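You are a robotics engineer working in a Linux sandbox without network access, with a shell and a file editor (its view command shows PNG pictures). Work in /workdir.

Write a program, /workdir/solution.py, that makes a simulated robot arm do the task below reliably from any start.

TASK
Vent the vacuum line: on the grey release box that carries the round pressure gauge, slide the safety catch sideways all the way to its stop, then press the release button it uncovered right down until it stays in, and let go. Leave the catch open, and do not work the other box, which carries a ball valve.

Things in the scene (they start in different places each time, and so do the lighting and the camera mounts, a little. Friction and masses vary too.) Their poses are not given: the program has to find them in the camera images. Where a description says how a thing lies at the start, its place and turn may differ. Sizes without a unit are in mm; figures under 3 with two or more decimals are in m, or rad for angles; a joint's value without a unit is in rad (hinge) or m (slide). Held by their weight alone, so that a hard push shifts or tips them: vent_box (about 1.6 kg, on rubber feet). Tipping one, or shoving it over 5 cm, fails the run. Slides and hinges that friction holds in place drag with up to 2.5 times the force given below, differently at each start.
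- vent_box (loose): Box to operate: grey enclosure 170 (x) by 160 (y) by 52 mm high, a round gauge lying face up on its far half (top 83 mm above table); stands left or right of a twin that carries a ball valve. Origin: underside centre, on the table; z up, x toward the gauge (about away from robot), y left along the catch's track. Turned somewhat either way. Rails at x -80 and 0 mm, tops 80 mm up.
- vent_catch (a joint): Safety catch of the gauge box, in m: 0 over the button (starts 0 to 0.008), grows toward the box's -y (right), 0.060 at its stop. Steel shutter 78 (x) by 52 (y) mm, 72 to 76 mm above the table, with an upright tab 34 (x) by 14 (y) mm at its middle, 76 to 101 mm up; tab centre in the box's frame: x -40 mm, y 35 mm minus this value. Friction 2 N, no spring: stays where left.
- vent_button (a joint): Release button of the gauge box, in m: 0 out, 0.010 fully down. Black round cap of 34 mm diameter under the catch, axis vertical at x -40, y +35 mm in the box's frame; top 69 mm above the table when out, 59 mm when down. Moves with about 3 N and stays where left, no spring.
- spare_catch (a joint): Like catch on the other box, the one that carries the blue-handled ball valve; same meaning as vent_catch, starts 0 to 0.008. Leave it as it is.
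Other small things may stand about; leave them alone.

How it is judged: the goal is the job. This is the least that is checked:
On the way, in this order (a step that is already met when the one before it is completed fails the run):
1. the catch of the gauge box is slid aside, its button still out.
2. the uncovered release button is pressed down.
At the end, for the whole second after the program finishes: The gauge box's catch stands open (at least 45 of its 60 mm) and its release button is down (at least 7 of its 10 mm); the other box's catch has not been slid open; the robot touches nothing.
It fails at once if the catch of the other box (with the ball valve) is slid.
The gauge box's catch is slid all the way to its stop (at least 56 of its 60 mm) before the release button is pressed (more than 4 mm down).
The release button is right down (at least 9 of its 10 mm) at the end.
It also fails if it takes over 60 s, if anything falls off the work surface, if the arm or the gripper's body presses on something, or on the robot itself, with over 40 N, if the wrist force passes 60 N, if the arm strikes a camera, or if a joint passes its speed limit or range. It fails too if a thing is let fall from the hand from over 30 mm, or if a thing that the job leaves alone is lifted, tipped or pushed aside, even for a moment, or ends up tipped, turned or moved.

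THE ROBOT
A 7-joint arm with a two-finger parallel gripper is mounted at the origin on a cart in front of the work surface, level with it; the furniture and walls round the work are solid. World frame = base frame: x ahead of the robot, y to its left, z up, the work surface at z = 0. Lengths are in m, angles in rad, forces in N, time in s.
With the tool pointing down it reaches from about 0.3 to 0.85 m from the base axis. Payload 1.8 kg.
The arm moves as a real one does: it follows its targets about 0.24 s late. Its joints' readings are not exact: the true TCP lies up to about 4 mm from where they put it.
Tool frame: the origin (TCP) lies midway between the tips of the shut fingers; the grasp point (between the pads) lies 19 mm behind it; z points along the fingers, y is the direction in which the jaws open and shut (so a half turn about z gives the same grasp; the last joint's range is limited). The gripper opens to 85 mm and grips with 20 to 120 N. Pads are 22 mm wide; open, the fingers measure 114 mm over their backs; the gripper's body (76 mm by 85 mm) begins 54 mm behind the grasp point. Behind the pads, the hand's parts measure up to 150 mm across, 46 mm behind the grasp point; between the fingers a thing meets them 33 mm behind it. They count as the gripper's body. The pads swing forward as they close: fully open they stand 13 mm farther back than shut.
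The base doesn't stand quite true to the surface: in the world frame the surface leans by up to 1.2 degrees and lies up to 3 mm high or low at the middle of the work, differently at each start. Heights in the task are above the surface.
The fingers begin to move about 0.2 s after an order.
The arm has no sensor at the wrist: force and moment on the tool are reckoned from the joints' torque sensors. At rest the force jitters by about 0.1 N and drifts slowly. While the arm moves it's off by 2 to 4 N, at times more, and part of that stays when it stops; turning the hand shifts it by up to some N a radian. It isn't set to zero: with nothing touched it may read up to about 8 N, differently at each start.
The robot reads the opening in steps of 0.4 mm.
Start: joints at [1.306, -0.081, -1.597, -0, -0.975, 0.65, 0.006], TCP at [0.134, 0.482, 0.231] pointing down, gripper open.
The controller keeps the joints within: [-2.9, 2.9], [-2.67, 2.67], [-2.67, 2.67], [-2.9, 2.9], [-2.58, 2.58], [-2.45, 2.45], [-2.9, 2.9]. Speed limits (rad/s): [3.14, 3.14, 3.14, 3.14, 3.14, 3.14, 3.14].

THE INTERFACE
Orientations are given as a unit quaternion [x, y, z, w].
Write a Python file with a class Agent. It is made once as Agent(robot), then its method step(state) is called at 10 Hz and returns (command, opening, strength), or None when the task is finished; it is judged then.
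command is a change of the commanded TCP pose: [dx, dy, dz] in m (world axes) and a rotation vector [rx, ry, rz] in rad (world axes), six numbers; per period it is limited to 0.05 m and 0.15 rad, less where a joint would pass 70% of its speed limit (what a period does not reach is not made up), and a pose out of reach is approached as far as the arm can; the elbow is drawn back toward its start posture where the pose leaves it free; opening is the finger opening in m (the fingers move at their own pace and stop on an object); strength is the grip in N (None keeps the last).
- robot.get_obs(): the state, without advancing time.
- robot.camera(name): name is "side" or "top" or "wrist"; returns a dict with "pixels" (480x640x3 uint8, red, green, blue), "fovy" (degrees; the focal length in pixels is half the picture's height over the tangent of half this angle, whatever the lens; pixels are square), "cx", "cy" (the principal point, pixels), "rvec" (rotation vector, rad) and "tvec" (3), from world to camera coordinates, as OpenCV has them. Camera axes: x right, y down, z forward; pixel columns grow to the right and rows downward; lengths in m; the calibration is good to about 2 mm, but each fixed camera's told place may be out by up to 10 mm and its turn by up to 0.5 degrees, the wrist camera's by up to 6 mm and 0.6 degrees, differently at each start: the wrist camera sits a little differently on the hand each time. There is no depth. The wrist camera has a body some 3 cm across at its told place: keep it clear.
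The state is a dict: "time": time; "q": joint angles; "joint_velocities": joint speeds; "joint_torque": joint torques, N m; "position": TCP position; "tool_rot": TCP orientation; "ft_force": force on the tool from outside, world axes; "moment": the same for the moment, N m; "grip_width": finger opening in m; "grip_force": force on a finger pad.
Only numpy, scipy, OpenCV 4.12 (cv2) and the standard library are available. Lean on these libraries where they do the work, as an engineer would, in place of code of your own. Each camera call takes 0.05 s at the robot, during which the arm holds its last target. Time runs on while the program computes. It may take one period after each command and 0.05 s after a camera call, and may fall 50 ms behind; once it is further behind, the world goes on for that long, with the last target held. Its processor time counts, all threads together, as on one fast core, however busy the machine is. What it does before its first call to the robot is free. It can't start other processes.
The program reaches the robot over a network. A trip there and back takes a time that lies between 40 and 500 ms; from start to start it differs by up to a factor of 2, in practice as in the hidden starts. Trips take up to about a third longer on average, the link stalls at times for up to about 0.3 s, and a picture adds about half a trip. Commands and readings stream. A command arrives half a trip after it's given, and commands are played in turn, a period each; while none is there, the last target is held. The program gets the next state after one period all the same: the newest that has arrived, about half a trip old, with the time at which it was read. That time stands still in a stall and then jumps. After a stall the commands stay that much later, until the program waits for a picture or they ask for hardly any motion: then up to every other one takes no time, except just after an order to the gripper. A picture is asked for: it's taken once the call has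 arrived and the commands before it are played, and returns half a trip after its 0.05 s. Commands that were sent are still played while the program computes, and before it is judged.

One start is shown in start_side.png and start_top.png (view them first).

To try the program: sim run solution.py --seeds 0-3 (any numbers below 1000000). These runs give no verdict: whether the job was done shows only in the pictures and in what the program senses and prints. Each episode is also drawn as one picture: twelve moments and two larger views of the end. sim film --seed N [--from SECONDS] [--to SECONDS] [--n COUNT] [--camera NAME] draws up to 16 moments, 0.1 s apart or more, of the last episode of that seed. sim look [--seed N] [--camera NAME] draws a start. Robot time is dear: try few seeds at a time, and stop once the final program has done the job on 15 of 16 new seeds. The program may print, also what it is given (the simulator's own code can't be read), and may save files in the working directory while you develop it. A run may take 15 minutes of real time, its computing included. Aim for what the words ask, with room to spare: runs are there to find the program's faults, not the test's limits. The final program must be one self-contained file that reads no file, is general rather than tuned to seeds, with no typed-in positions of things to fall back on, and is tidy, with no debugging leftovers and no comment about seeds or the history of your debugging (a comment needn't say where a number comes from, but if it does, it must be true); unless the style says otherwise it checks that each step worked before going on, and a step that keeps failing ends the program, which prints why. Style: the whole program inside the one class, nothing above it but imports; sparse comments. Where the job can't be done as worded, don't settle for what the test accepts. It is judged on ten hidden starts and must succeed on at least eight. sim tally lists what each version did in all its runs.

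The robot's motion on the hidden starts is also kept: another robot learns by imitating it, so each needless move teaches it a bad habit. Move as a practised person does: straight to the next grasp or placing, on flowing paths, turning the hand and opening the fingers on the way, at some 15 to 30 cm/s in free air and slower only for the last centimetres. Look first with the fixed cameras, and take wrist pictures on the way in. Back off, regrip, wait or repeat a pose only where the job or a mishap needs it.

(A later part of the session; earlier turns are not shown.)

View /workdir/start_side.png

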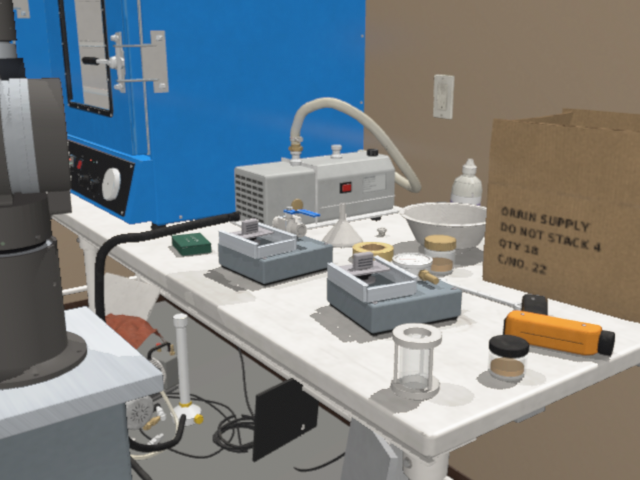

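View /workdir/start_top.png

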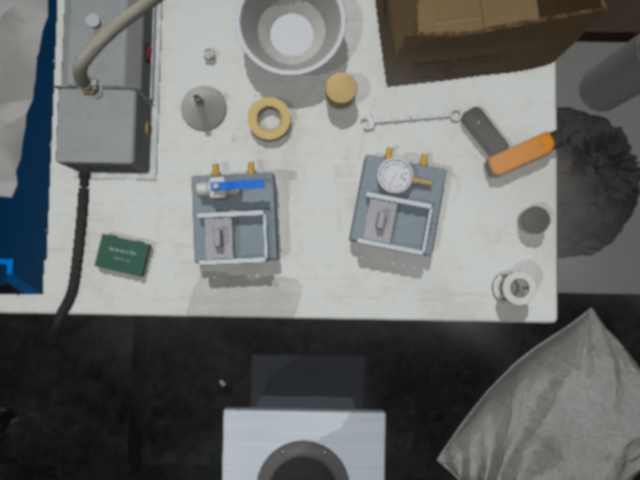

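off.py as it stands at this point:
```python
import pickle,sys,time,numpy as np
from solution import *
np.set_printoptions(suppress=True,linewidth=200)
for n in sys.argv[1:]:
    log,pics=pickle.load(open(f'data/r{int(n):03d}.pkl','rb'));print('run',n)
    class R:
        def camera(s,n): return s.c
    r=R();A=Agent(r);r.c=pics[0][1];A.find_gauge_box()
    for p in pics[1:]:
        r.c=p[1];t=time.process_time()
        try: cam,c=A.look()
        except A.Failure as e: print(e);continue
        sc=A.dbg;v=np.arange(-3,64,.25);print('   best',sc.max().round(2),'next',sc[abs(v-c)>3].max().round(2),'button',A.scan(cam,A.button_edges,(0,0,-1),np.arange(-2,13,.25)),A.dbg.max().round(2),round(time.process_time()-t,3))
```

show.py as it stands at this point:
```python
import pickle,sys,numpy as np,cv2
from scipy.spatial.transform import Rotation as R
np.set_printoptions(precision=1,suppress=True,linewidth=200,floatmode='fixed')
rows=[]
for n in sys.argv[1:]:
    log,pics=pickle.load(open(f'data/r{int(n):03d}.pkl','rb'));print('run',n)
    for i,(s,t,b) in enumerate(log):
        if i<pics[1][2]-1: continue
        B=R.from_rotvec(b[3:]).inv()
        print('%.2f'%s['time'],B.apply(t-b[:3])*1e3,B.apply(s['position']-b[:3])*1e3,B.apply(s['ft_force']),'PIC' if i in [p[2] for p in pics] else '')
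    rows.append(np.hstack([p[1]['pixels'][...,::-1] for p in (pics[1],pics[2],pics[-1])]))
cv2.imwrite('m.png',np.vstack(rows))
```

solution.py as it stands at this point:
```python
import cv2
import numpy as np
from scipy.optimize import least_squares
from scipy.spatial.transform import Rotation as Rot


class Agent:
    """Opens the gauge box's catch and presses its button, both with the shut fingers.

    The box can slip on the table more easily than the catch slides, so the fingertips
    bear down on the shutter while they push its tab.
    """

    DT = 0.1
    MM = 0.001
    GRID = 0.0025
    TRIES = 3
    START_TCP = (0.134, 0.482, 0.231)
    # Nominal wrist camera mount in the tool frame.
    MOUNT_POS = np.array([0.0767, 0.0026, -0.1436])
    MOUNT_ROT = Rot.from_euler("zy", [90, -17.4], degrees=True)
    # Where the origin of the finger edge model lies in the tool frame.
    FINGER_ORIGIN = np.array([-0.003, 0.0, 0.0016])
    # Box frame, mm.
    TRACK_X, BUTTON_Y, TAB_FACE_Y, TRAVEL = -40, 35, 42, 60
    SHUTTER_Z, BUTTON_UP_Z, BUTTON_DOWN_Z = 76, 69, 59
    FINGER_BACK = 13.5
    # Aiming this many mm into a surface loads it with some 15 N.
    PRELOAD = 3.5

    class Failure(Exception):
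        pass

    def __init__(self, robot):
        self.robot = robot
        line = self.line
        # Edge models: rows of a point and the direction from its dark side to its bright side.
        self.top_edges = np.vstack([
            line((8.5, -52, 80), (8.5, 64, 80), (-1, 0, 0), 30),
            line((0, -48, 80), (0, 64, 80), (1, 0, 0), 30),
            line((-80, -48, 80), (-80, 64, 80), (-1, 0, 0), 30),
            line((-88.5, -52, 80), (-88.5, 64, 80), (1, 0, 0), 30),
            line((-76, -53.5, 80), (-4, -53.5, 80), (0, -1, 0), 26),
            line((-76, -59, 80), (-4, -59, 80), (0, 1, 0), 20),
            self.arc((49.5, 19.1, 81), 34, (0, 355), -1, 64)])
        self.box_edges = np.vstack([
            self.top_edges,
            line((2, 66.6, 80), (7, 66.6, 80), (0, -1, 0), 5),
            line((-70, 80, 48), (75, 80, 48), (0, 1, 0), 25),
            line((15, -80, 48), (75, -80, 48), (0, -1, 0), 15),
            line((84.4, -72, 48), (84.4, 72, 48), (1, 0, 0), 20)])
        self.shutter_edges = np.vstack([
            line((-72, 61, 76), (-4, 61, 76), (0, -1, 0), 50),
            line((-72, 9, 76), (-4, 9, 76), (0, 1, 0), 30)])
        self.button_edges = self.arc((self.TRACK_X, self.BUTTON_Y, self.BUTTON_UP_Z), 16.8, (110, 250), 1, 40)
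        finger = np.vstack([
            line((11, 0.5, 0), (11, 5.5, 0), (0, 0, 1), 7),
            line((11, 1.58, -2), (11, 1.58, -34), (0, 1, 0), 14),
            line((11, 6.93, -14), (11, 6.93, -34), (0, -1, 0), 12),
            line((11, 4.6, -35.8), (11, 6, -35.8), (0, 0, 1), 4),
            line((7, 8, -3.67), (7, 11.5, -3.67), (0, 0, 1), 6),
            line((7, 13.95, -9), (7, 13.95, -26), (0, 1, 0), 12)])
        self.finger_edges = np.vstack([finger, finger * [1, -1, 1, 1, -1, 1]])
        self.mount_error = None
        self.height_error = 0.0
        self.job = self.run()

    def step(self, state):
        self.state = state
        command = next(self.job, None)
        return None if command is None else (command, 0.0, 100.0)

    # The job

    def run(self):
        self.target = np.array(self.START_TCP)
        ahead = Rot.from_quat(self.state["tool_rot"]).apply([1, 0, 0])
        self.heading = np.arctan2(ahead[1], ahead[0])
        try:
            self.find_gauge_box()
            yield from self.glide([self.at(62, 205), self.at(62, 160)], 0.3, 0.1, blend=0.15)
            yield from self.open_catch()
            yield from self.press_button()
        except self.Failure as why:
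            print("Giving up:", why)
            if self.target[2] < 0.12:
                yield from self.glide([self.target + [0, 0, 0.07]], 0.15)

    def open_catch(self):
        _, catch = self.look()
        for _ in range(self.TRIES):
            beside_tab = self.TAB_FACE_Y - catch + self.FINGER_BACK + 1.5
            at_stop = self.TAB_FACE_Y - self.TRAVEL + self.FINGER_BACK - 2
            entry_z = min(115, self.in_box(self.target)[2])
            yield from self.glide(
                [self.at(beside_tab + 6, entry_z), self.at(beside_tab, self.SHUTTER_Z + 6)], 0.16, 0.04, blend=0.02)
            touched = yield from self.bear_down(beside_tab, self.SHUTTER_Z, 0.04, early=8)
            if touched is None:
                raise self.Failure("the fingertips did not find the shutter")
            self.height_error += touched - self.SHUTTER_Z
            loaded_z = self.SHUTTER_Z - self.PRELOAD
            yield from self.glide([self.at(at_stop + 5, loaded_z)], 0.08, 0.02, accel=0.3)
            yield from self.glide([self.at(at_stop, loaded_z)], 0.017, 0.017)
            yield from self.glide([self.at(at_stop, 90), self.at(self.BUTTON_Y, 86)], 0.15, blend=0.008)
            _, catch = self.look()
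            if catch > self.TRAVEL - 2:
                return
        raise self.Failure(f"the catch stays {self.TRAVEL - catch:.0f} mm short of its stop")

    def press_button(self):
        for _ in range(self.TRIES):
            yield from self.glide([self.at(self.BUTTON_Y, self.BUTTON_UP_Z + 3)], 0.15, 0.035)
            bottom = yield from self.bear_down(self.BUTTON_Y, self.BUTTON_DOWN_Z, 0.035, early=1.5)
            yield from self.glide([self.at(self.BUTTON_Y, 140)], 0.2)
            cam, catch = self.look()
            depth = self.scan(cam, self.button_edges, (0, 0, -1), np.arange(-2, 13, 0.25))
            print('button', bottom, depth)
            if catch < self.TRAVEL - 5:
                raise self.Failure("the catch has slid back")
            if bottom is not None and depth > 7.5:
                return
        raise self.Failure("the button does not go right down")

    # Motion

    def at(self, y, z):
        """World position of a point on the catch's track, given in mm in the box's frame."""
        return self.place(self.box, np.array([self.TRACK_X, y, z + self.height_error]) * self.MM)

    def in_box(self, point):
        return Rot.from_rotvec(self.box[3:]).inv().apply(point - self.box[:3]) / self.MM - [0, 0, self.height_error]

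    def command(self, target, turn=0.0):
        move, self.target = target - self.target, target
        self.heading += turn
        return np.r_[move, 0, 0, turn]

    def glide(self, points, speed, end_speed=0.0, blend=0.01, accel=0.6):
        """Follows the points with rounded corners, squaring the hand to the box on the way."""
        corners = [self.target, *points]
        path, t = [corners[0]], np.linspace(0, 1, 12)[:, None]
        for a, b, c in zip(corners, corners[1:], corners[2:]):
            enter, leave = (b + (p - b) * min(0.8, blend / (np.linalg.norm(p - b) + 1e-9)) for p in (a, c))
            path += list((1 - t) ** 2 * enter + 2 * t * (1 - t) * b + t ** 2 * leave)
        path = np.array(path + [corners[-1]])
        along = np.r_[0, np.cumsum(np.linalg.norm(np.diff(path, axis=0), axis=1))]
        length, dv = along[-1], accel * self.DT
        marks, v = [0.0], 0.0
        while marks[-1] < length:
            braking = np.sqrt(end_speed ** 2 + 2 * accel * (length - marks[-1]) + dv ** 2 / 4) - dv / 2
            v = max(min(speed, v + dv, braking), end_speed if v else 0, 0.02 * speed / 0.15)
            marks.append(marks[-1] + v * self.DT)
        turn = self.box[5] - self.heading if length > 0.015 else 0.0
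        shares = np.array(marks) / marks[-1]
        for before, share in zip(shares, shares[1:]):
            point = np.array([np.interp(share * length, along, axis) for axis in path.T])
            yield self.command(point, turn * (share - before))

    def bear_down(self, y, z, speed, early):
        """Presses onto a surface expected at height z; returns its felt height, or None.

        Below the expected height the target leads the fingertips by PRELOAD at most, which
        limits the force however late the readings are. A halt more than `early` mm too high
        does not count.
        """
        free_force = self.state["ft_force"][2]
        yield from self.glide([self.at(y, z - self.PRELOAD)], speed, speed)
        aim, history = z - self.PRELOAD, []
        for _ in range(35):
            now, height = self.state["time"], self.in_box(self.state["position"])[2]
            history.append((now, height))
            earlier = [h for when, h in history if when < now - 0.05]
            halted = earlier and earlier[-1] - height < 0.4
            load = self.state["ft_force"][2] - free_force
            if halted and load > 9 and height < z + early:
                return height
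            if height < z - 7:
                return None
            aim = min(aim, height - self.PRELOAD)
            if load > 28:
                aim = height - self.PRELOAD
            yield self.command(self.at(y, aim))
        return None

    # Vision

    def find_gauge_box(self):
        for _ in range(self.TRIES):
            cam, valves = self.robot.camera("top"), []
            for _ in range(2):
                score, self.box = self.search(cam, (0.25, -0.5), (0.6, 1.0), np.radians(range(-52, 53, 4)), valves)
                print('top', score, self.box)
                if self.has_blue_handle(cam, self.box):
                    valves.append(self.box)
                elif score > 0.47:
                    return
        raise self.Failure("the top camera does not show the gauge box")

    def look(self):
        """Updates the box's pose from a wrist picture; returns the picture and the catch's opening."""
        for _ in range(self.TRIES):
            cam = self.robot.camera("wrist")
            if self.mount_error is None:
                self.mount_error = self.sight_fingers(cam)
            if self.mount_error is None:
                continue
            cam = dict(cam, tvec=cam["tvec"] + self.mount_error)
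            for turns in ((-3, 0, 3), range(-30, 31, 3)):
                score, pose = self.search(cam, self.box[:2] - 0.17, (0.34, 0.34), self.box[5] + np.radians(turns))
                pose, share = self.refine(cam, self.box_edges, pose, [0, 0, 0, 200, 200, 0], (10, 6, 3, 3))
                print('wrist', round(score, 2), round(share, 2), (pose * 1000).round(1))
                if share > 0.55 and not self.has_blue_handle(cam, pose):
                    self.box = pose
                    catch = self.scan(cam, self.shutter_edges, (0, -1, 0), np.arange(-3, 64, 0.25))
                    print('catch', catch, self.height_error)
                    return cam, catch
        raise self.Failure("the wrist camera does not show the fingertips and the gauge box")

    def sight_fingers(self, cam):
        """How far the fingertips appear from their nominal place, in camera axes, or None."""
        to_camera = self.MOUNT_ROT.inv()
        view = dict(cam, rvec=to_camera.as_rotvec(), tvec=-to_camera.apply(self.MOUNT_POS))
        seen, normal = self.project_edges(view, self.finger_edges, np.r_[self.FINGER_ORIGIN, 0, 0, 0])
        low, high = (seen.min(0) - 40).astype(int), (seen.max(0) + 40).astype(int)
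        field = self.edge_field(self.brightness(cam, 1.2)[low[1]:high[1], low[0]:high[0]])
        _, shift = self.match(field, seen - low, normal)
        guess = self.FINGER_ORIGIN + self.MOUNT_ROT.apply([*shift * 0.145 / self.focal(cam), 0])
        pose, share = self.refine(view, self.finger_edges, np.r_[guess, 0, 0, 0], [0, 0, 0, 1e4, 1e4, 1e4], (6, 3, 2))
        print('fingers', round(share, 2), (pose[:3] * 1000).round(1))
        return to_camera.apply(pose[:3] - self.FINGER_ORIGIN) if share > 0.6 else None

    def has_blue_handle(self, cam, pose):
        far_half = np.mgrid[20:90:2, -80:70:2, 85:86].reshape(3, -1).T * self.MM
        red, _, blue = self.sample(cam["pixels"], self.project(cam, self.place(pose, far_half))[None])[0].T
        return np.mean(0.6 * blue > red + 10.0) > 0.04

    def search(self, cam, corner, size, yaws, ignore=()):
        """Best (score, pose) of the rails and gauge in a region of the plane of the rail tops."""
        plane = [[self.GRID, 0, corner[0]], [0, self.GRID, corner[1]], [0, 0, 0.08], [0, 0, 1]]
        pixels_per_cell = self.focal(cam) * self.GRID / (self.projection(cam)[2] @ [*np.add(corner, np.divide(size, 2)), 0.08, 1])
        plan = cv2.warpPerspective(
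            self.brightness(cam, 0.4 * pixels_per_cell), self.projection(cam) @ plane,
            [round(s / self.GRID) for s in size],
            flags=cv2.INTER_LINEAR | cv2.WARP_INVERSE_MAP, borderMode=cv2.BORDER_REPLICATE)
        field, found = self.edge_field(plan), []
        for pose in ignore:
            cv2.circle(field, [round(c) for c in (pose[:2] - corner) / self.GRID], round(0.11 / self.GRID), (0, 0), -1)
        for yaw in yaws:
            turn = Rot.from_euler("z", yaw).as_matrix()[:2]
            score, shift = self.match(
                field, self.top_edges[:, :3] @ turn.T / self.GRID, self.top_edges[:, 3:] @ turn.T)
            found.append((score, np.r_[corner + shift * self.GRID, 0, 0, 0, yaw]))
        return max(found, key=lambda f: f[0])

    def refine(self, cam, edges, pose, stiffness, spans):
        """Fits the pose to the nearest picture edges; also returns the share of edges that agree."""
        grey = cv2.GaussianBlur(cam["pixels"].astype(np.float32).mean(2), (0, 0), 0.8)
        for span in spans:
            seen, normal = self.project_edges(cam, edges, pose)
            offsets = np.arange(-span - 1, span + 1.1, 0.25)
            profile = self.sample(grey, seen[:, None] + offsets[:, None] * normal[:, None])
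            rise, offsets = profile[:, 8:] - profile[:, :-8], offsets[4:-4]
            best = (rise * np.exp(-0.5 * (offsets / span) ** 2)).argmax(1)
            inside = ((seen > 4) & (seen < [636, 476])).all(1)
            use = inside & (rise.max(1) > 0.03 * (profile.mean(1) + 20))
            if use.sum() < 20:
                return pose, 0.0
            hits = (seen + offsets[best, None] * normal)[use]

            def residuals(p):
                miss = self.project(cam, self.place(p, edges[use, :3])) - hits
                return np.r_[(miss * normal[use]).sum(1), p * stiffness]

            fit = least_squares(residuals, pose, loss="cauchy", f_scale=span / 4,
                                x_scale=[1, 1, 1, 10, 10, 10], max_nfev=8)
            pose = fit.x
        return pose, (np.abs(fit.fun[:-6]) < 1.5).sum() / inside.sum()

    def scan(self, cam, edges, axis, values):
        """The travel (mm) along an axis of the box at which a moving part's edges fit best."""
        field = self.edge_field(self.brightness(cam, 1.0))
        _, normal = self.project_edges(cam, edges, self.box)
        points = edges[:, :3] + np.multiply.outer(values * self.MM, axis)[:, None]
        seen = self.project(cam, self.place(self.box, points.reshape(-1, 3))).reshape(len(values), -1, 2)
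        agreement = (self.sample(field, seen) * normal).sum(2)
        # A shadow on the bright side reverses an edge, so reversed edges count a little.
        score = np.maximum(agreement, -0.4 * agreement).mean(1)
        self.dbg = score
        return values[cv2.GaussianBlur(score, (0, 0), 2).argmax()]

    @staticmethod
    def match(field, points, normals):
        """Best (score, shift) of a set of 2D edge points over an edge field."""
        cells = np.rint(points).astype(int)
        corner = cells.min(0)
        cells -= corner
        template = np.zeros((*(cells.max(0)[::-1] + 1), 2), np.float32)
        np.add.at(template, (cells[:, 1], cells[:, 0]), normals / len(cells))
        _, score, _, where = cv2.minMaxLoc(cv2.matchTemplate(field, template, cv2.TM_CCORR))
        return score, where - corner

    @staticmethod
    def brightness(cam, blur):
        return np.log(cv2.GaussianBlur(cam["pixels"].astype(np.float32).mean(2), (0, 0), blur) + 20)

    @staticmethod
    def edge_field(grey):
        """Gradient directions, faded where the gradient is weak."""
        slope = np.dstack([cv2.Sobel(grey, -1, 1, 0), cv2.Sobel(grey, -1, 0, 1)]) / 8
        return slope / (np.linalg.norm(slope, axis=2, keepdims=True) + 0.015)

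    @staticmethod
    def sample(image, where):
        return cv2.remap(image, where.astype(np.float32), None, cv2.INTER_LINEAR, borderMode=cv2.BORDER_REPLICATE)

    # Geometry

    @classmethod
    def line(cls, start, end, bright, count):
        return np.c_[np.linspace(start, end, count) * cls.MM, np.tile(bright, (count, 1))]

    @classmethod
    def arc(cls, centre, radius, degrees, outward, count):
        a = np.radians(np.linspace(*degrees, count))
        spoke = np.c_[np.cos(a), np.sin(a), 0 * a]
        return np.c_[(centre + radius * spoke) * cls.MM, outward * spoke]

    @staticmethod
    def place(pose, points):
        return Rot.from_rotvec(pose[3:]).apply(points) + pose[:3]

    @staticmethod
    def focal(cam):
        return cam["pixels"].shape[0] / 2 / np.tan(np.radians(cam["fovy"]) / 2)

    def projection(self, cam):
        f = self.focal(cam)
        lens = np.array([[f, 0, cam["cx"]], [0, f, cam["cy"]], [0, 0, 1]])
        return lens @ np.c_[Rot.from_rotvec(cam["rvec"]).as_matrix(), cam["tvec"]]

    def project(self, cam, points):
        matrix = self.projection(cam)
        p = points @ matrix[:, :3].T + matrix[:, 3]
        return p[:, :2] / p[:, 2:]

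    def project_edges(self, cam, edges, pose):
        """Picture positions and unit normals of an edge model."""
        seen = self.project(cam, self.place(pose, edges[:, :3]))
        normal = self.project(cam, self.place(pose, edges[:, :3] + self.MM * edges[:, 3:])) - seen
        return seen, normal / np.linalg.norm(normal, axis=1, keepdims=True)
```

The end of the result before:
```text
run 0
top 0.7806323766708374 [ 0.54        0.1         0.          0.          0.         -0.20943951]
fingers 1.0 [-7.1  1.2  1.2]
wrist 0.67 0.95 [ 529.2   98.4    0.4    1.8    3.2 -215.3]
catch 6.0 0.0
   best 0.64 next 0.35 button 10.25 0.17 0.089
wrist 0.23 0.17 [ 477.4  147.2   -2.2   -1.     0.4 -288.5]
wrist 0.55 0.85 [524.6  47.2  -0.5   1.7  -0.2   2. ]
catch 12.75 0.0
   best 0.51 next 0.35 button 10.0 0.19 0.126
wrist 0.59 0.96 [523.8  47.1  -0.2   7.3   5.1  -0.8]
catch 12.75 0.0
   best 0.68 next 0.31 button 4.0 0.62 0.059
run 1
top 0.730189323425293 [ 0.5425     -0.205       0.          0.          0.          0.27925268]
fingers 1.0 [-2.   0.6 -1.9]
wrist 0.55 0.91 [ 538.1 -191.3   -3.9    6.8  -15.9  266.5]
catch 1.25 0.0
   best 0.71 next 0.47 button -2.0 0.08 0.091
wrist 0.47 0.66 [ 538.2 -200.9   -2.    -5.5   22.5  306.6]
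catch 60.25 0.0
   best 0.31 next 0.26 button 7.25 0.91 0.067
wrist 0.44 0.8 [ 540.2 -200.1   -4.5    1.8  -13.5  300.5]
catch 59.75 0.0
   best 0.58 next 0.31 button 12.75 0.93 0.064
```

```bash
cd /workdir; cat > ov.py <<'E'
import pickle,sys,time,numpy as np
from solution import *
rows=[]
for n in sys.argv[1:]:
    log,pics=pickle.load(open(f'data/r{int(n):03d}.pkl','rb'));print('run',n)
    class R:
        def camera(s,n): return s.c
    r=R();A=Agent(r);r.c=pics[0][1];A.find_gauge_box();row=[]
    for p in (pics[1],pics[2],pics[-1]):
        r.c=p[1];cam,c=A.look()
        im=cv2.resize((255*(cam['pixels'][...,::-1]/255)**.6).astype('u1'),None,fx=1.5,fy=1.5)
        def dr(E,col):
            for q in A.project(cam,A.place(A.box,E)): cv2.circle(im,tuple(np.rint(q*1.5+.25).astype(int)),1,col,-1)
        dr(A.box_edges[:,:3],(0,255,0));dr(A.shutter_edges[:,:3]-[0,c/1000,0],(255,0,0))
        dr(A.arc((-40,35,69),17,(0,355),1,60)[:,:3],(0,0,255));dr(A.arc((-40,35,59),17,(0,355),1,60)[:,:3],(0,255,255));row.append(im)
    rows.append(np.hstack(row[1:]))
cv2.imwrite('m.png',np.vstack(rows))
E
python3 ov.py 1 >/dev/null
```

View /workdir/m.png

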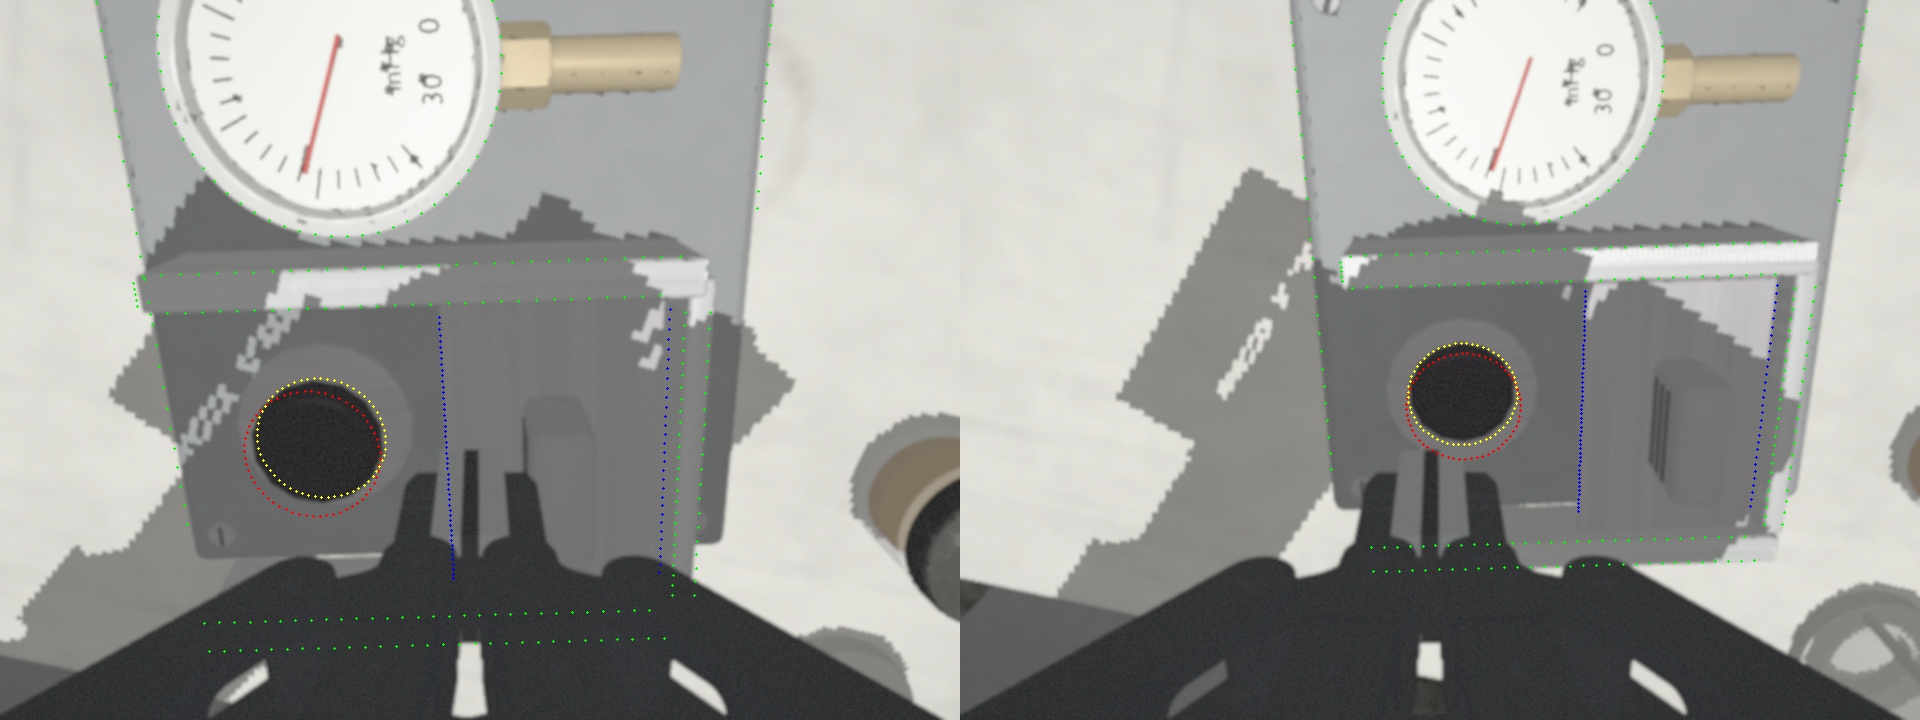

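```bash
cd /workdir; python3 - <<'E'
s=open('solution.py').read()
def rep(a,b):
    global s
    assert a in s,a
    s=s.replace(a,b)
rep('''        _, catch = self.look()
        for _''','''        _, catch = self.look(first=True)
        for _''')
rep('''    def look(self):
        """Updates the box's pose from a wrist picture; returns the picture and the catch's opening."""
''','''    def look(self, first=False):
        """Updates the box's pose from a wrist picture; returns the picture and the catch's opening.

        Height and tilt are fitted only in the first picture, which shows the whole box.
        """
''')
rep('''                pose, share = self.refine(cam, self.box_edges, pose, [0, 0, 0, 200, 200, 0], (10, 6, 3, 3))
''','''                pose[2:5] = self.box[2:5]
                edges = self.box_edges[self.clear_of_hand(cam, self.box_edges, pose)]
                pose, share = self.refine(cam, edges, pose, list(range(6)) if first else [0, 1, 5], (10, 6, 3, 3))
''')
rep("np.r_[guess, 0, 0, 0], [0, 0, 0, 1e4, 1e4, 1e4], (6","np.r_[guess, 0, 0, 0], [0, 1, 2], (6")
rep('''    def has_blue_handle''','''    def clear_of_hand(self, cam, edges, pose):
        """Which edge points fall inside the wrist picture and above the hand's outline in it."""
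        u, v = self.project(cam, self.place(pose, edges[:, :3])).T
        outline = np.interp(np.abs(u - cam["cx"]), [70, 80, 130, 320], [300, 360, 365, 450])
        return (u > 4) & (u < 636) & (v > 4) & (v < outline)

    def has_blue_handle''')
rep("def refine(self, cam, edges, pose, stiffness, spans):","def refine(self, cam, edges, pose, free, spans):")
rep('"""Fits the pose to the nearest picture edges; also returns the share of edges that agree."""\n','"""Fits the free entries of the pose to nearby edges; also returns the share that agree."""\n        pose = pose.copy()\n')
rep('''            inside = ((seen > 4) & (seen < [636, 476])).all(1)
            use = inside & (rise.max(1) > 0.03 * (profile.mean(1) + 20))
''','''            use = rise.max(1) > 0.03 * (profile.mean(1) + 20)
''')
i=s.index("            def residuals(p):");j=s.index("    def scan(")
s=s[:i]+'''            def misses(values):
                pose[free] = values
                return ((self.project(cam, self.place(pose, edges[use, :3])) - hits) * normal[use]).sum(1)

            fit = least_squares(misses, pose[free], loss="cauchy", f_scale=span / 4,
                                x_scale=np.array([1, 1, 1, 10, 10, 10])[free], max_nfev=8)
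            pose[free] = fit.x
        return pose, (np.abs(fit.fun) < 1.5).sum() / len(edges)

'''+s[j:]
open('solution.py','w').write(s)
E
sed -i 's/A.look()/A.look(p is pics[1])/' off.py ov.py; python3 off.py 0 1; python3 ov.py 1 >/dev/null
```

View /workdir/m.png

```text
run 0
top 0.7806323766708374 [ 0.54        0.1         0.          0.          0.         -0.20943951]
fingers 1.0 [-7.1  1.2  1.2]
wrist 0.67 0.95 [ 529.2   98.3    0.3    0.7    3.5 -215.5]
catch 6.0 0.0
   best 0.64 next 0.35 button 10.0 0.17 0.068
wrist 0.23 0.0 [ 476.7  148.3    0.3    0.7    3.5 -267.8]
wrist 0.56 0.94 [524.4  47.4   0.3   0.7   3.5  -1.2]
catch 12.75 0.0
   best 0.46 next 0.35 button -2.0 0.2 0.089
wrist 0.57 0.98 [524.1  46.7   0.3   0.7   3.5   1. ]
catch 12.75 0.0
   best 0.65 next 0.3 button 3.75 0.61 0.047
run 1
top 0.730189323425293 [ 0.5425     -0.205       0.          0.          0.          0.27925268]
fingers 1.0 [-2.   0.6 -1.9]
wrist 0.55 0.92 [ 538.3 -191.2   -3.8    7.9  -17.7  266.8]
catch 1.25 0.0
   best 0.71 next 0.47 button -2.0 0.08 0.069
wrist 0.47 0.72 [ 541.3 -199.9   -3.8    7.9  -17.7  315.2]
catch 59.25 0.0
   best 0.35 next 0.29 button 2.75 0.83 0.049
wrist 0.46 0.91 [ 540.6 -199.5   -3.8    7.9  -17.7  300.2]
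catch 59.75 0.0
   best 0.58 next 0.31 button 12.75 0.93 0.049
```

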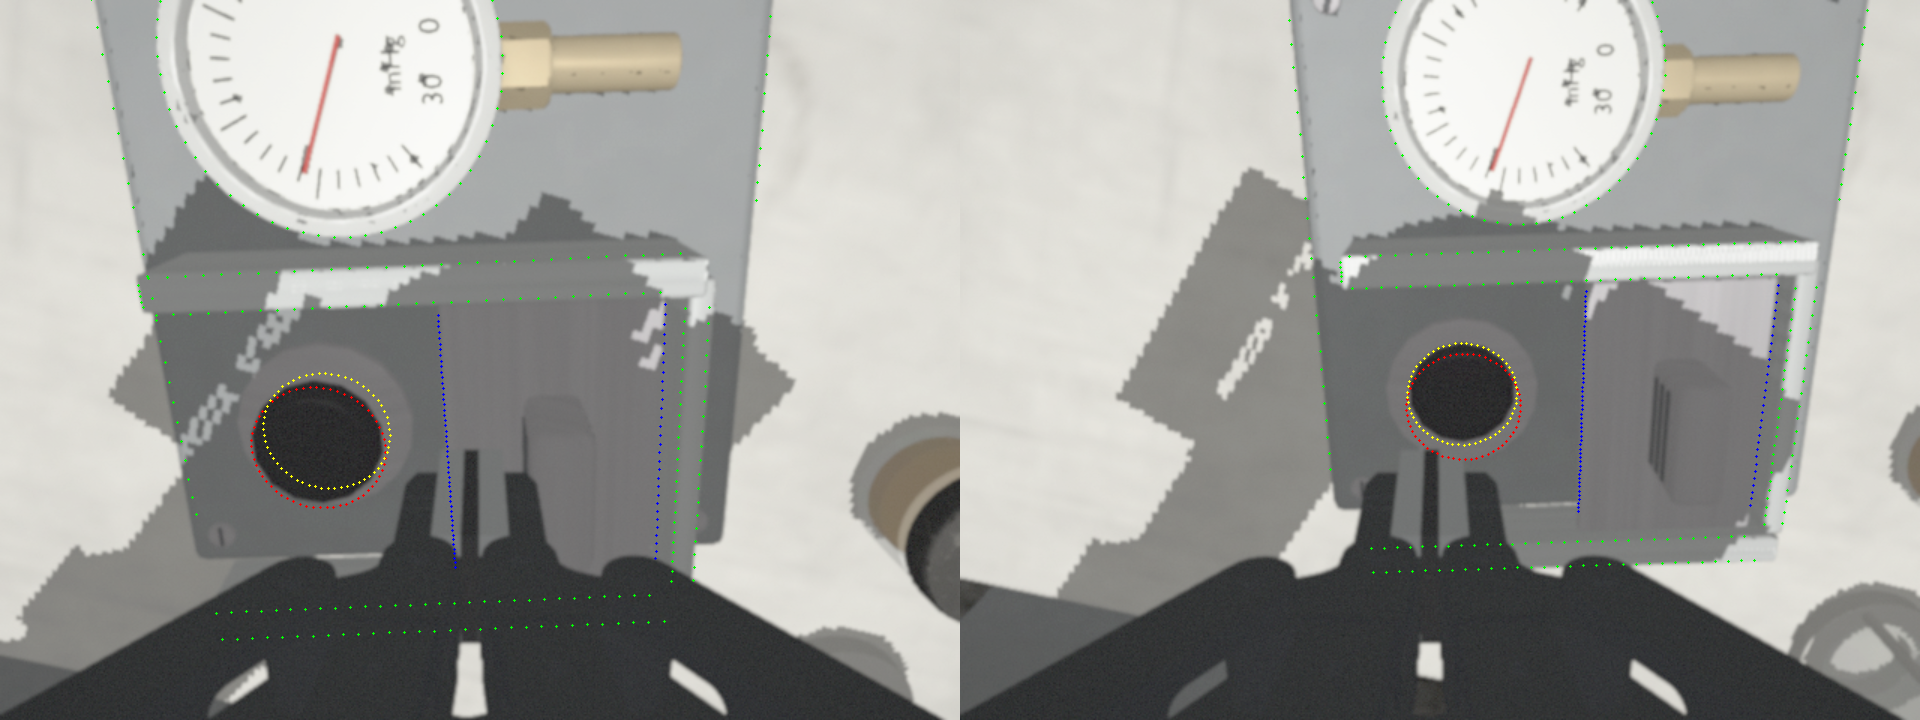

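```bash
cd /workdir; python3 - <<'E'
s=open('solution.py').read()
def rep(a,b):
    global s
    assert a in s,a
    s=s.replace(a,b)
rep('''            best = (rise * np.exp(-0.5 * (offsets / span) ** 2)).argmax(1)
            use = rise.max(1) > 0.03 * (profile.mean(1) + 20)
''','''            contrast = rise / (profile[:, 8:] + profile[:, :-8] + 40)
            # Contrast finds edges in shadow too; the plain rise places them without bias.
            strength = np.sqrt(np.maximum(contrast, 0)) if span > 3 else rise
            best = (strength * np.exp(-0.5 * (offsets / span) ** 2)).argmax(1)
            use = contrast.max(1) > 0.015
''')
rep("(10, 6, 3, 3)","(12, 8, 5, 3, 3)")
rep("16.8, (110","15.8, (110")
open('solution.py','w').write(s)
E
python3 off.py 0 1 | grep -v top; cat solution.py tail.py > dev.py; sim run dev.py --seeds 2-3; python3 show.py 2 3
```

View /workdir/m.png

```text
run 0
fingers 1.0 [-7.2  1.2  1.3]
wrist 0.67 0.95 [ 529.2   98.3    0.3    0.5    3.8 -215.4]
catch 6.0 0.0
   best 0.64 next 0.35 button 8.0 0.17 0.076
wrist 0.23 0.0 [ 476.7  148.3    0.3    0.5    3.8 -267.7]
wrist 0.55 0.94 [524.4  47.3   0.3   0.5   3.8  -1.1]
catch 12.75 0.0
   best 0.46 next 0.35 button 9.0 0.18 0.099
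wrist 0.57 0.98 [524.1  46.7   0.3   0.5   3.8   0.9]
catch 12.75 0.0
   best 0.65 next 0.3 button 1.25 0.53 0.052
run 1
fingers 1.0 [-2.1  0.6 -1.9]
wrist 0.55 0.93 [ 538.3 -191.2   -3.8    7.5  -17.1  266.8]
catch 1.25 0.0
   best 0.71 next 0.47 button 3.75 0.07 0.077
wrist 0.47 0.71 [ 541.3 -199.9   -3.8    7.5  -17.1  315.1]
catch 59.25 0.0
   best 0.35 next 0.29 button 1.0 0.91 0.057
wrist 0.46 0.91 [ 540.5 -199.5   -3.8    7.5  -17.1  300.1]
catch 59.75 0.0
   best 0.58 next 0.31 button 11.25 0.94 0.054
seed 2: ran (10.49 s, 0.13 s of it while the program computed)
  peaks (forces smoothed over 0.04 s; joint_speed as a share of its limit): {'wrist_N': 28.49, 'joint_speed': 0.2}
  printed:
    top 0.7806323766708374 [ 0.54        0.1         0.          0.          0.         -0.20943951]
    fingers 1.0 [-7.2  1.2  1.3]
    wrist 0.67 0.93 [ 5.292e+02  9.810e+01  5.000e-01  1.100e+00  4.600e+00 -2.139e+02]
    catch 5.75 0.0
    wrist 0.47 0.97 [ 5.293e+02  9.900e+01  5.000e-01  1.100e+00  4.600e+00 -2.042e+02]
    catch 59.75 -0.18765761859211239
    wrist 0.69 0.97 [ 5.291e+02  9.830e+01  5.000e-01  1.100e+00  4.600e+00 -2.047e+02]
    catch 60.0 -0.18765761859211239
    button 58.86495034007908 11.5
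    /workdir/data/r003.pkl
seed 3: ran (10.79 s, 0.13 s of it while the program computed)
  peaks (forces smoothed over 0.04 s; joint_speed as a share of its limit): {'wrist_N': 30.31, 'joint_speed': 0.27}
  printed:
    top 0.730189323425293 [ 0.5425     -0.205       0.          0.          0.          0.27925268]
    fingers 1.0 [-2.2  0.6 -1.8]
    wrist 0.53 0.94 [ 537.9 -192.1   -4.5    1.5   -9.9  267.9]
    catch 1.0 0.0
    wrist 0.44 0.94 [ 538.7 -192.2   -4.5    1.5   -9.9  273.3]
    catch 59.75 -0.07800935962590927
    wrist 0.48 0.9 [ 538.4 -192.3   -4.5    1.5   -9.9  272.5]
    catch 59.75 -0.07800935962590927
    button 59.13725910085419 11.5
    /workdir/data/r002.pkl
seed 2 drawn, picture: /workdir/pics/film_9_2.png
seed 3 drawn, picture: /workdir/pics/film_9_3.png
2 run
run 2
3.14 [-40.0  62.0 160.0] [-59.2 139.6 202.5] [ 1.4 -2.5  0.5] 
3.24 [-38.2  49.5 159.1] [-51.6  99.2 201.6] [ 0.7 -2.6  0.4] PIC
3.63 [-38.7  52.8 147.7] [-41.7  53.4 168.9] [ 0.5 -1.8 -1.6] 
3.73 [-39.3  57.0 132.5] [-39.8  50.6 167.4] [ 0.0 -1.1 -0.8] 
3.83 [-39.8  59.6 116.9] [-38.6  49.2 166.4] [ 0.1 -0.8 -0.5] 
3.93 [-40.0  59.3 101.1] [-36.4  47.9 165.1] [ 0.7 -0.9 -0.4] 
4.03 [-40.0  57.2  88.6] [-35.5  47.2 159.1] [ 1.3 -1.1  0.9] 
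4.13 [-40.0  56.0  82.0] [-38.6  51.3 145.0] [ 0.3 -2.1  0.8] 
4.23 [-40.0  56.0  78.8] [-39.7  54.9 130.0] [ 1.0 -1.4  1.0] 
4.33 [-40.0  56.0  75.7] [-40.0  56.8 115.0] [-0.9 -2.1 -0.2] 
4.43 [-40.0  56.0  72.5] [-40.5  57.1 101.3] [-0.5 -2.1  0.7] 
4.53 [-40.0  56.0  72.5] [-40.5  57.1  91.1] [-0.5 -2.3  0.5] 
4.63 [-40.0  56.0  72.5] [-40.0  56.7  84.8] [ 0.9 -0.8  1.1] 
4.72 [-40.0  56.0  72.5] [-39.5  56.4  80.8] [ 0.3 -0.8  0.9] 
4.83 [-40.0  56.0  72.5] [-39.6  56.5  76.9] [0.6 0.4 1.3] 
4.93 [-40.0  56.0  72.5] [-39.7  56.5  76.0] [-1.1  0.8 10.0] 
5.03 [-40.0  53.0  72.5] [-39.6  56.4  75.9] [-2.1  1.5 12.8] 
5.13 [-40.0  47.1  72.5] [-39.6  56.4  75.9] [-2.3  1.6 13.9] 
5.23 [-40.0  39.2  72.5] [-39.6  56.4  75.9] [-2.4  2.0 14.3] 
5.33 [-40.0  31.3  72.5] [-39.6  56.3  75.9] [-2.6  2.0 15.7] 
5.43 [-40.0  23.4  72.5] [-39.6  55.1  75.7] [-3.0  2.1 23.5] 
5.53 [-40.0  15.4  72.4] [-39.6  51.4  75.6] [-3.1  2.2 29.0] 
5.63 [-40.0   7.5  72.4] [-39.6  45.4  75.6] [-2.6  0.9 28.1] 
5.73 [-40.0   1.5  72.4] [-39.6  38.5  75.6] [-2.0  0.8 30.1] 
5.83 [-40.0  -1.5  72.4] [-39.5  31.0  75.6] [-1.8  0.2 29.4] 
5.93 [-40.0  -3.2  72.4] [-39.5  23.2  75.6] [-3.1  1.0 28.3] 
6.03 [-40.0  -4.8  72.4] [-39.5  15.5  75.6] [-3.1  2.2 28.7] 
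6.12 [-40.0  -6.5  72.4] [-39.5   9.0  75.6] [-3.0  2.5 29.3] 
6.23 [-40.0  -6.5  78.3] [-39.4   3.4  75.6] [-3.3  1.4 30.8] 
6.33 [-40.0  -2.9  88.7] [-39.4  -0.1  75.6] [-2.5  1.1 30.4] 
6.43 [-40.0  11.8  88.2] [-39.4  -2.4  75.6] [-2.3  1.5 30.6] 
6.53 [-40.0  25.4  86.9] [-39.5  -2.5  75.6] [-0.0  6.4 29.0] 
6.63 [-40.0  33.0  86.1] [-39.5  -2.5  75.9] [ 2.2  6.3 18.9] 
6.73 [-40.0  35.0  85.9] [-40.2  -3.0  76.5] [ 2.0 -2.4  0.9] 
6.83 [-40.4  35.4  81.1] [-40.5   2.4  82.2] [-0.2 -2.1  1.0] PIC
7.22 [-40.1  35.1  74.7] [-40.9  32.3  86.2] [ 1.9 -2.8  0.2] 
7.32 [-40.0  35.0  71.9] [-41.0  33.6  86.2] [ 0.9 -3.0 -0.2] 
7.42 [-40.0  35.0  68.6] [-40.9  34.2  85.9] [ 0.8 -3.1  0.1] 
7.53 [-40.0  35.0  65.3] [-41.2  34.6  84.6] [ 0.8 -3.2 -0.3] 
7.62 [-40.0  35.0  62.0] [-41.2  34.8  82.0] [ 1.2 -3.0  0.2] 
7.72 [-40.0  35.0  58.7] [-41.2  34.9  77.1] [ 1.5 -2.7  0.7] 
7.82 [-40.0  35.0  55.4] [-41.1  34.8  73.2] [ 1.7 -2.0  0.1] 
7.92 [-40.0  35.0  55.4] [-40.8  34.7  69.5] [ 1.6 -2.6 -0.1] 
8.03 [-40.0  35.0  55.4] [-40.8  34.6  66.9] [ 0.2 -0.9  7.0] 
8.12 [-40.0  35.0  55.4] [-40.7  34.6  63.2] [-0.3 -1.4  5.9] 
8.22 [-40.0  35.0  55.4] [-40.7  34.6  60.0] [ 0.1 -1.6  4.5] 
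8.32 [-40.0  35.0  55.4] [-40.7  34.6  59.1] [-1.1 -0.8 14.5] 
8.43 [-40.0  35.0  61.4] [-40.7  34.6  59.1] [-1.6 -0.3 15.8] 
8.53 [-40.0  35.0  73.3] [-40.7  34.6  59.0] [-2.0  0.2 16.9] 
8.62 [-40.0  35.0  91.1] [-40.7  34.6  59.0] [-2.0  0.5 17.4] 
8.72 [-40.0  35.0 111.0] [-40.7  34.6  59.0] [-2.1  0.4 17.5] 
8.82 [-40.0  35.0 126.6] [-40.7  34.6  59.1] [-2.1  0.4 15.8] 
8.93 [-40.0  35.0 136.2] [-41.6  35.3  60.0] [ 2.1 -3.0 -2.3] 
9.03 [-40.0  35.0 139.9] [-44.4  37.7  70.9] [ 1.4 -1.1 -2.1] 
9.12 [-39.8  34.9 139.9] [-40.2  34.9  91.4] [ 1.5 -2.5  0.7] PIC
run 3
2.41 [-40.0  62.0 160.0] [-128.5  105.7  206.5] [-0.3 -2.4 -3.7] 
2.51 [-32.0  65.0 153.7] [-94.5  96.5 200.7] [-1.4 -2.3 -6.0] PIC
2.99 [-34.4  62.7 142.4] [-35.3  66.4 164.2] [-1.2 -2.4 -6.3] 
3.09 [-37.3  59.7 127.3] [-33.4  66.2 162.2] [-1.6 -3.2 -5.7] 
3.20 [-39.3  56.8 112.1] [-32.1  66.3 161.2] [-1.5 -3.1 -5.0] 
3.29 [-40.0  53.9  96.7] [-31.0  66.5 160.6] [-1.1 -3.2 -4.6] 
3.39 [-40.0  52.1  86.5] [-29.8  66.6 157.8] [ 0.7 -2.7 -3.4] 
3.50 [-40.0  51.2  82.0] [-32.8  63.9 147.0] [-0.5 -4.2 -3.2] 
3.60 [-40.0  51.3  78.8] [-35.7  61.0 133.8] [-0.3 -3.1 -2.1] 
3.70 [-40.0  51.3  75.7] [-37.8  58.1 119.6] [-1.5 -2.7 -3.5] 
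3.80 [-40.0  51.2  72.5] [-39.3  55.2 105.6] [-2.4 -2.3 -2.5] 
3.90 [-40.0  51.2  72.5] [-40.3  53.0  94.5] [-2.0 -2.4 -3.3] 
3.99 [-40.0  51.2  72.5] [-40.2  52.0  87.9] [-1.7 -2.3 -3.5] 
4.09 [-40.0  51.2  72.5] [-39.8  51.6  83.2] [-0.4 -2.7 -2.8] 
4.20 [-40.0  51.2  72.5] [-39.7  51.4  78.9] [-2.0 -2.9 -2.4] 
4.30 [-40.0  51.3  72.3] [-40.0  51.3  75.8] [-1.1 -2.2  6.4] 
4.40 [-40.0  51.3  72.3] [-39.9  51.4  75.9] [-2.3 -2.6  5.7] 
4.50 [-40.0  48.3  72.3] [-39.9  51.4  75.8] [-2.8 -2.4  9.4] 
4.60 [-40.0  42.5  72.3] [-39.9  51.4  75.8] [-3.2 -2.8 10.7] 
4.70 [-40.0  34.8  72.3] [-39.8  51.4  75.8] [-3.4 -3.0 11.4] 
4.80 [-40.0  27.1  72.3] [-39.8  51.4  75.8] [-3.5 -2.9 11.8] 
4.90 [-40.0  19.3  72.3] [-39.8  51.4  75.7] [-4.7 -1.0 14.5] 
5.00 [-40.0  11.6  72.3] [-39.8  50.8  75.6] [-7.7  3.3 22.2] 
5.10 [-40.0   4.6  72.3] [-39.7  46.6  75.5] [-9.2  2.5 22.8] 
5.20 [-40.0   0.4  72.3] [-39.7  40.9  75.5] [-11.3   2.6  23.2] 
5.29 [-40.0  -1.5  72.3] [-39.7  34.4  75.4] [-11.7   2.9  22.2] 
5.39 [-40.0  -3.2  72.3] [-39.6  27.0  75.3] [-12.9   2.4  21.9] 
5.49 [-40.0  -4.8  72.3] [-39.6  19.4  75.2] [-12.5   2.4  21.5] 
5.60 [-40.0  -6.5  72.3] [-39.6  12.0  75.1] [-11.8   2.4  20.0] 
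5.70 [-40.0  -6.5  78.2] [-39.5   6.9  75.0] [-10.9   2.0  20.7] 
5.80 [-40.0  -2.9  88.6] [-39.5   3.4  75.0] [-11.0   1.6  20.8] 
5.90 [-40.0  11.8  88.0] [-39.5   0.8  74.9] [-11.6   2.1  20.7] 
6.00 [-40.0  25.4  86.7] [-39.5  -1.2  74.9] [-11.2   2.3  20.4] 
6.09 [-40.0  33.0  86.0] [-39.5  -2.8  75.0] [-9.4  3.0 12.5] 
6.20 [-40.0  35.0  85.8] [-39.5  -3.3  75.4] [-3.3  2.9 -5.7] 
6.29 [-39.7  34.6  81.0] [-39.9  -4.3  76.8] [ 0.3 -3.0 -4.8] PIC
6.78 [-39.9  34.9  74.6] [-40.3  31.3  85.8] [-1.3 -2.9 -5.3] 
6.89 [-40.0  35.0  71.8] [-40.1  32.7  86.0] [-1.1 -2.3 -4.6] 
6.99 [-40.0  35.0  68.5] [-39.9  33.3  86.0] [-1.7 -2.5 -4.5] 
7.08 [-40.0  35.0  65.2] [-39.7  33.7  85.6] [-2.0 -2.7 -4.6] 
7.19 [-40.0  35.0  61.9] [-39.2  34.2  83.8] [-2.8 -2.4 -3.6] 
7.29 [-40.0  35.0  58.6] [-37.2  35.6  81.1] [-3.0 -2.6 -3.6] 
7.39 [-40.0  35.0  55.3] [-38.3  35.3  76.4] [-2.7 -1.0 -4.6] 
7.48 [-40.0  35.0  55.3] [-39.4  34.8  72.0] [-3.4 -1.4 -5.0] 
7.59 [-40.0  35.0  55.3] [-39.6  34.8  68.1] [-3.4 -2.2 -0.3] 
7.68 [-40.0  35.0  55.3] [-39.6  34.8  65.7] [-3.9 -3.4 -0.5] 
7.79 [-40.0  35.0  55.3] [-39.5  34.9  61.5] [-3.4 -1.9 -1.4] 
7.89 [-40.0  35.0  55.1] [-39.6  34.9  58.6] [-3.5 -2.6 11.7] 
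7.99 [-40.0  35.0  61.1] [-39.5  34.9  58.7] [-5.0 -3.3  9.3] 
8.09 [-40.0  35.0  73.0] [-39.5  34.9  58.7] [-5.5 -3.3 10.8] 
8.19 [-40.0  35.0  90.8] [-39.5  34.9  58.6] [-5.6 -3.4 11.5] 
8.28 [-40.0  35.0 110.7] [-39.5  34.9  58.6] [-5.8 -3.5 12.2] 
8.38 [-40.0  35.0 126.3] [-39.5  34.9  58.6] [-6.1 -3.8 12.2] 
8.49 [-40.0  35.0 136.0] [-39.5  34.9  58.7] [-3.5 -2.9  3.2] 
8.59 [-40.0  35.0 139.8] [-43.9  32.5  62.0] [-2.6 -3.6 -8.0] 
8.68 [-39.9  35.7 139.8] [-43.5  33.5  76.6] [-2.1 -2.8 -5.7] PIC
```

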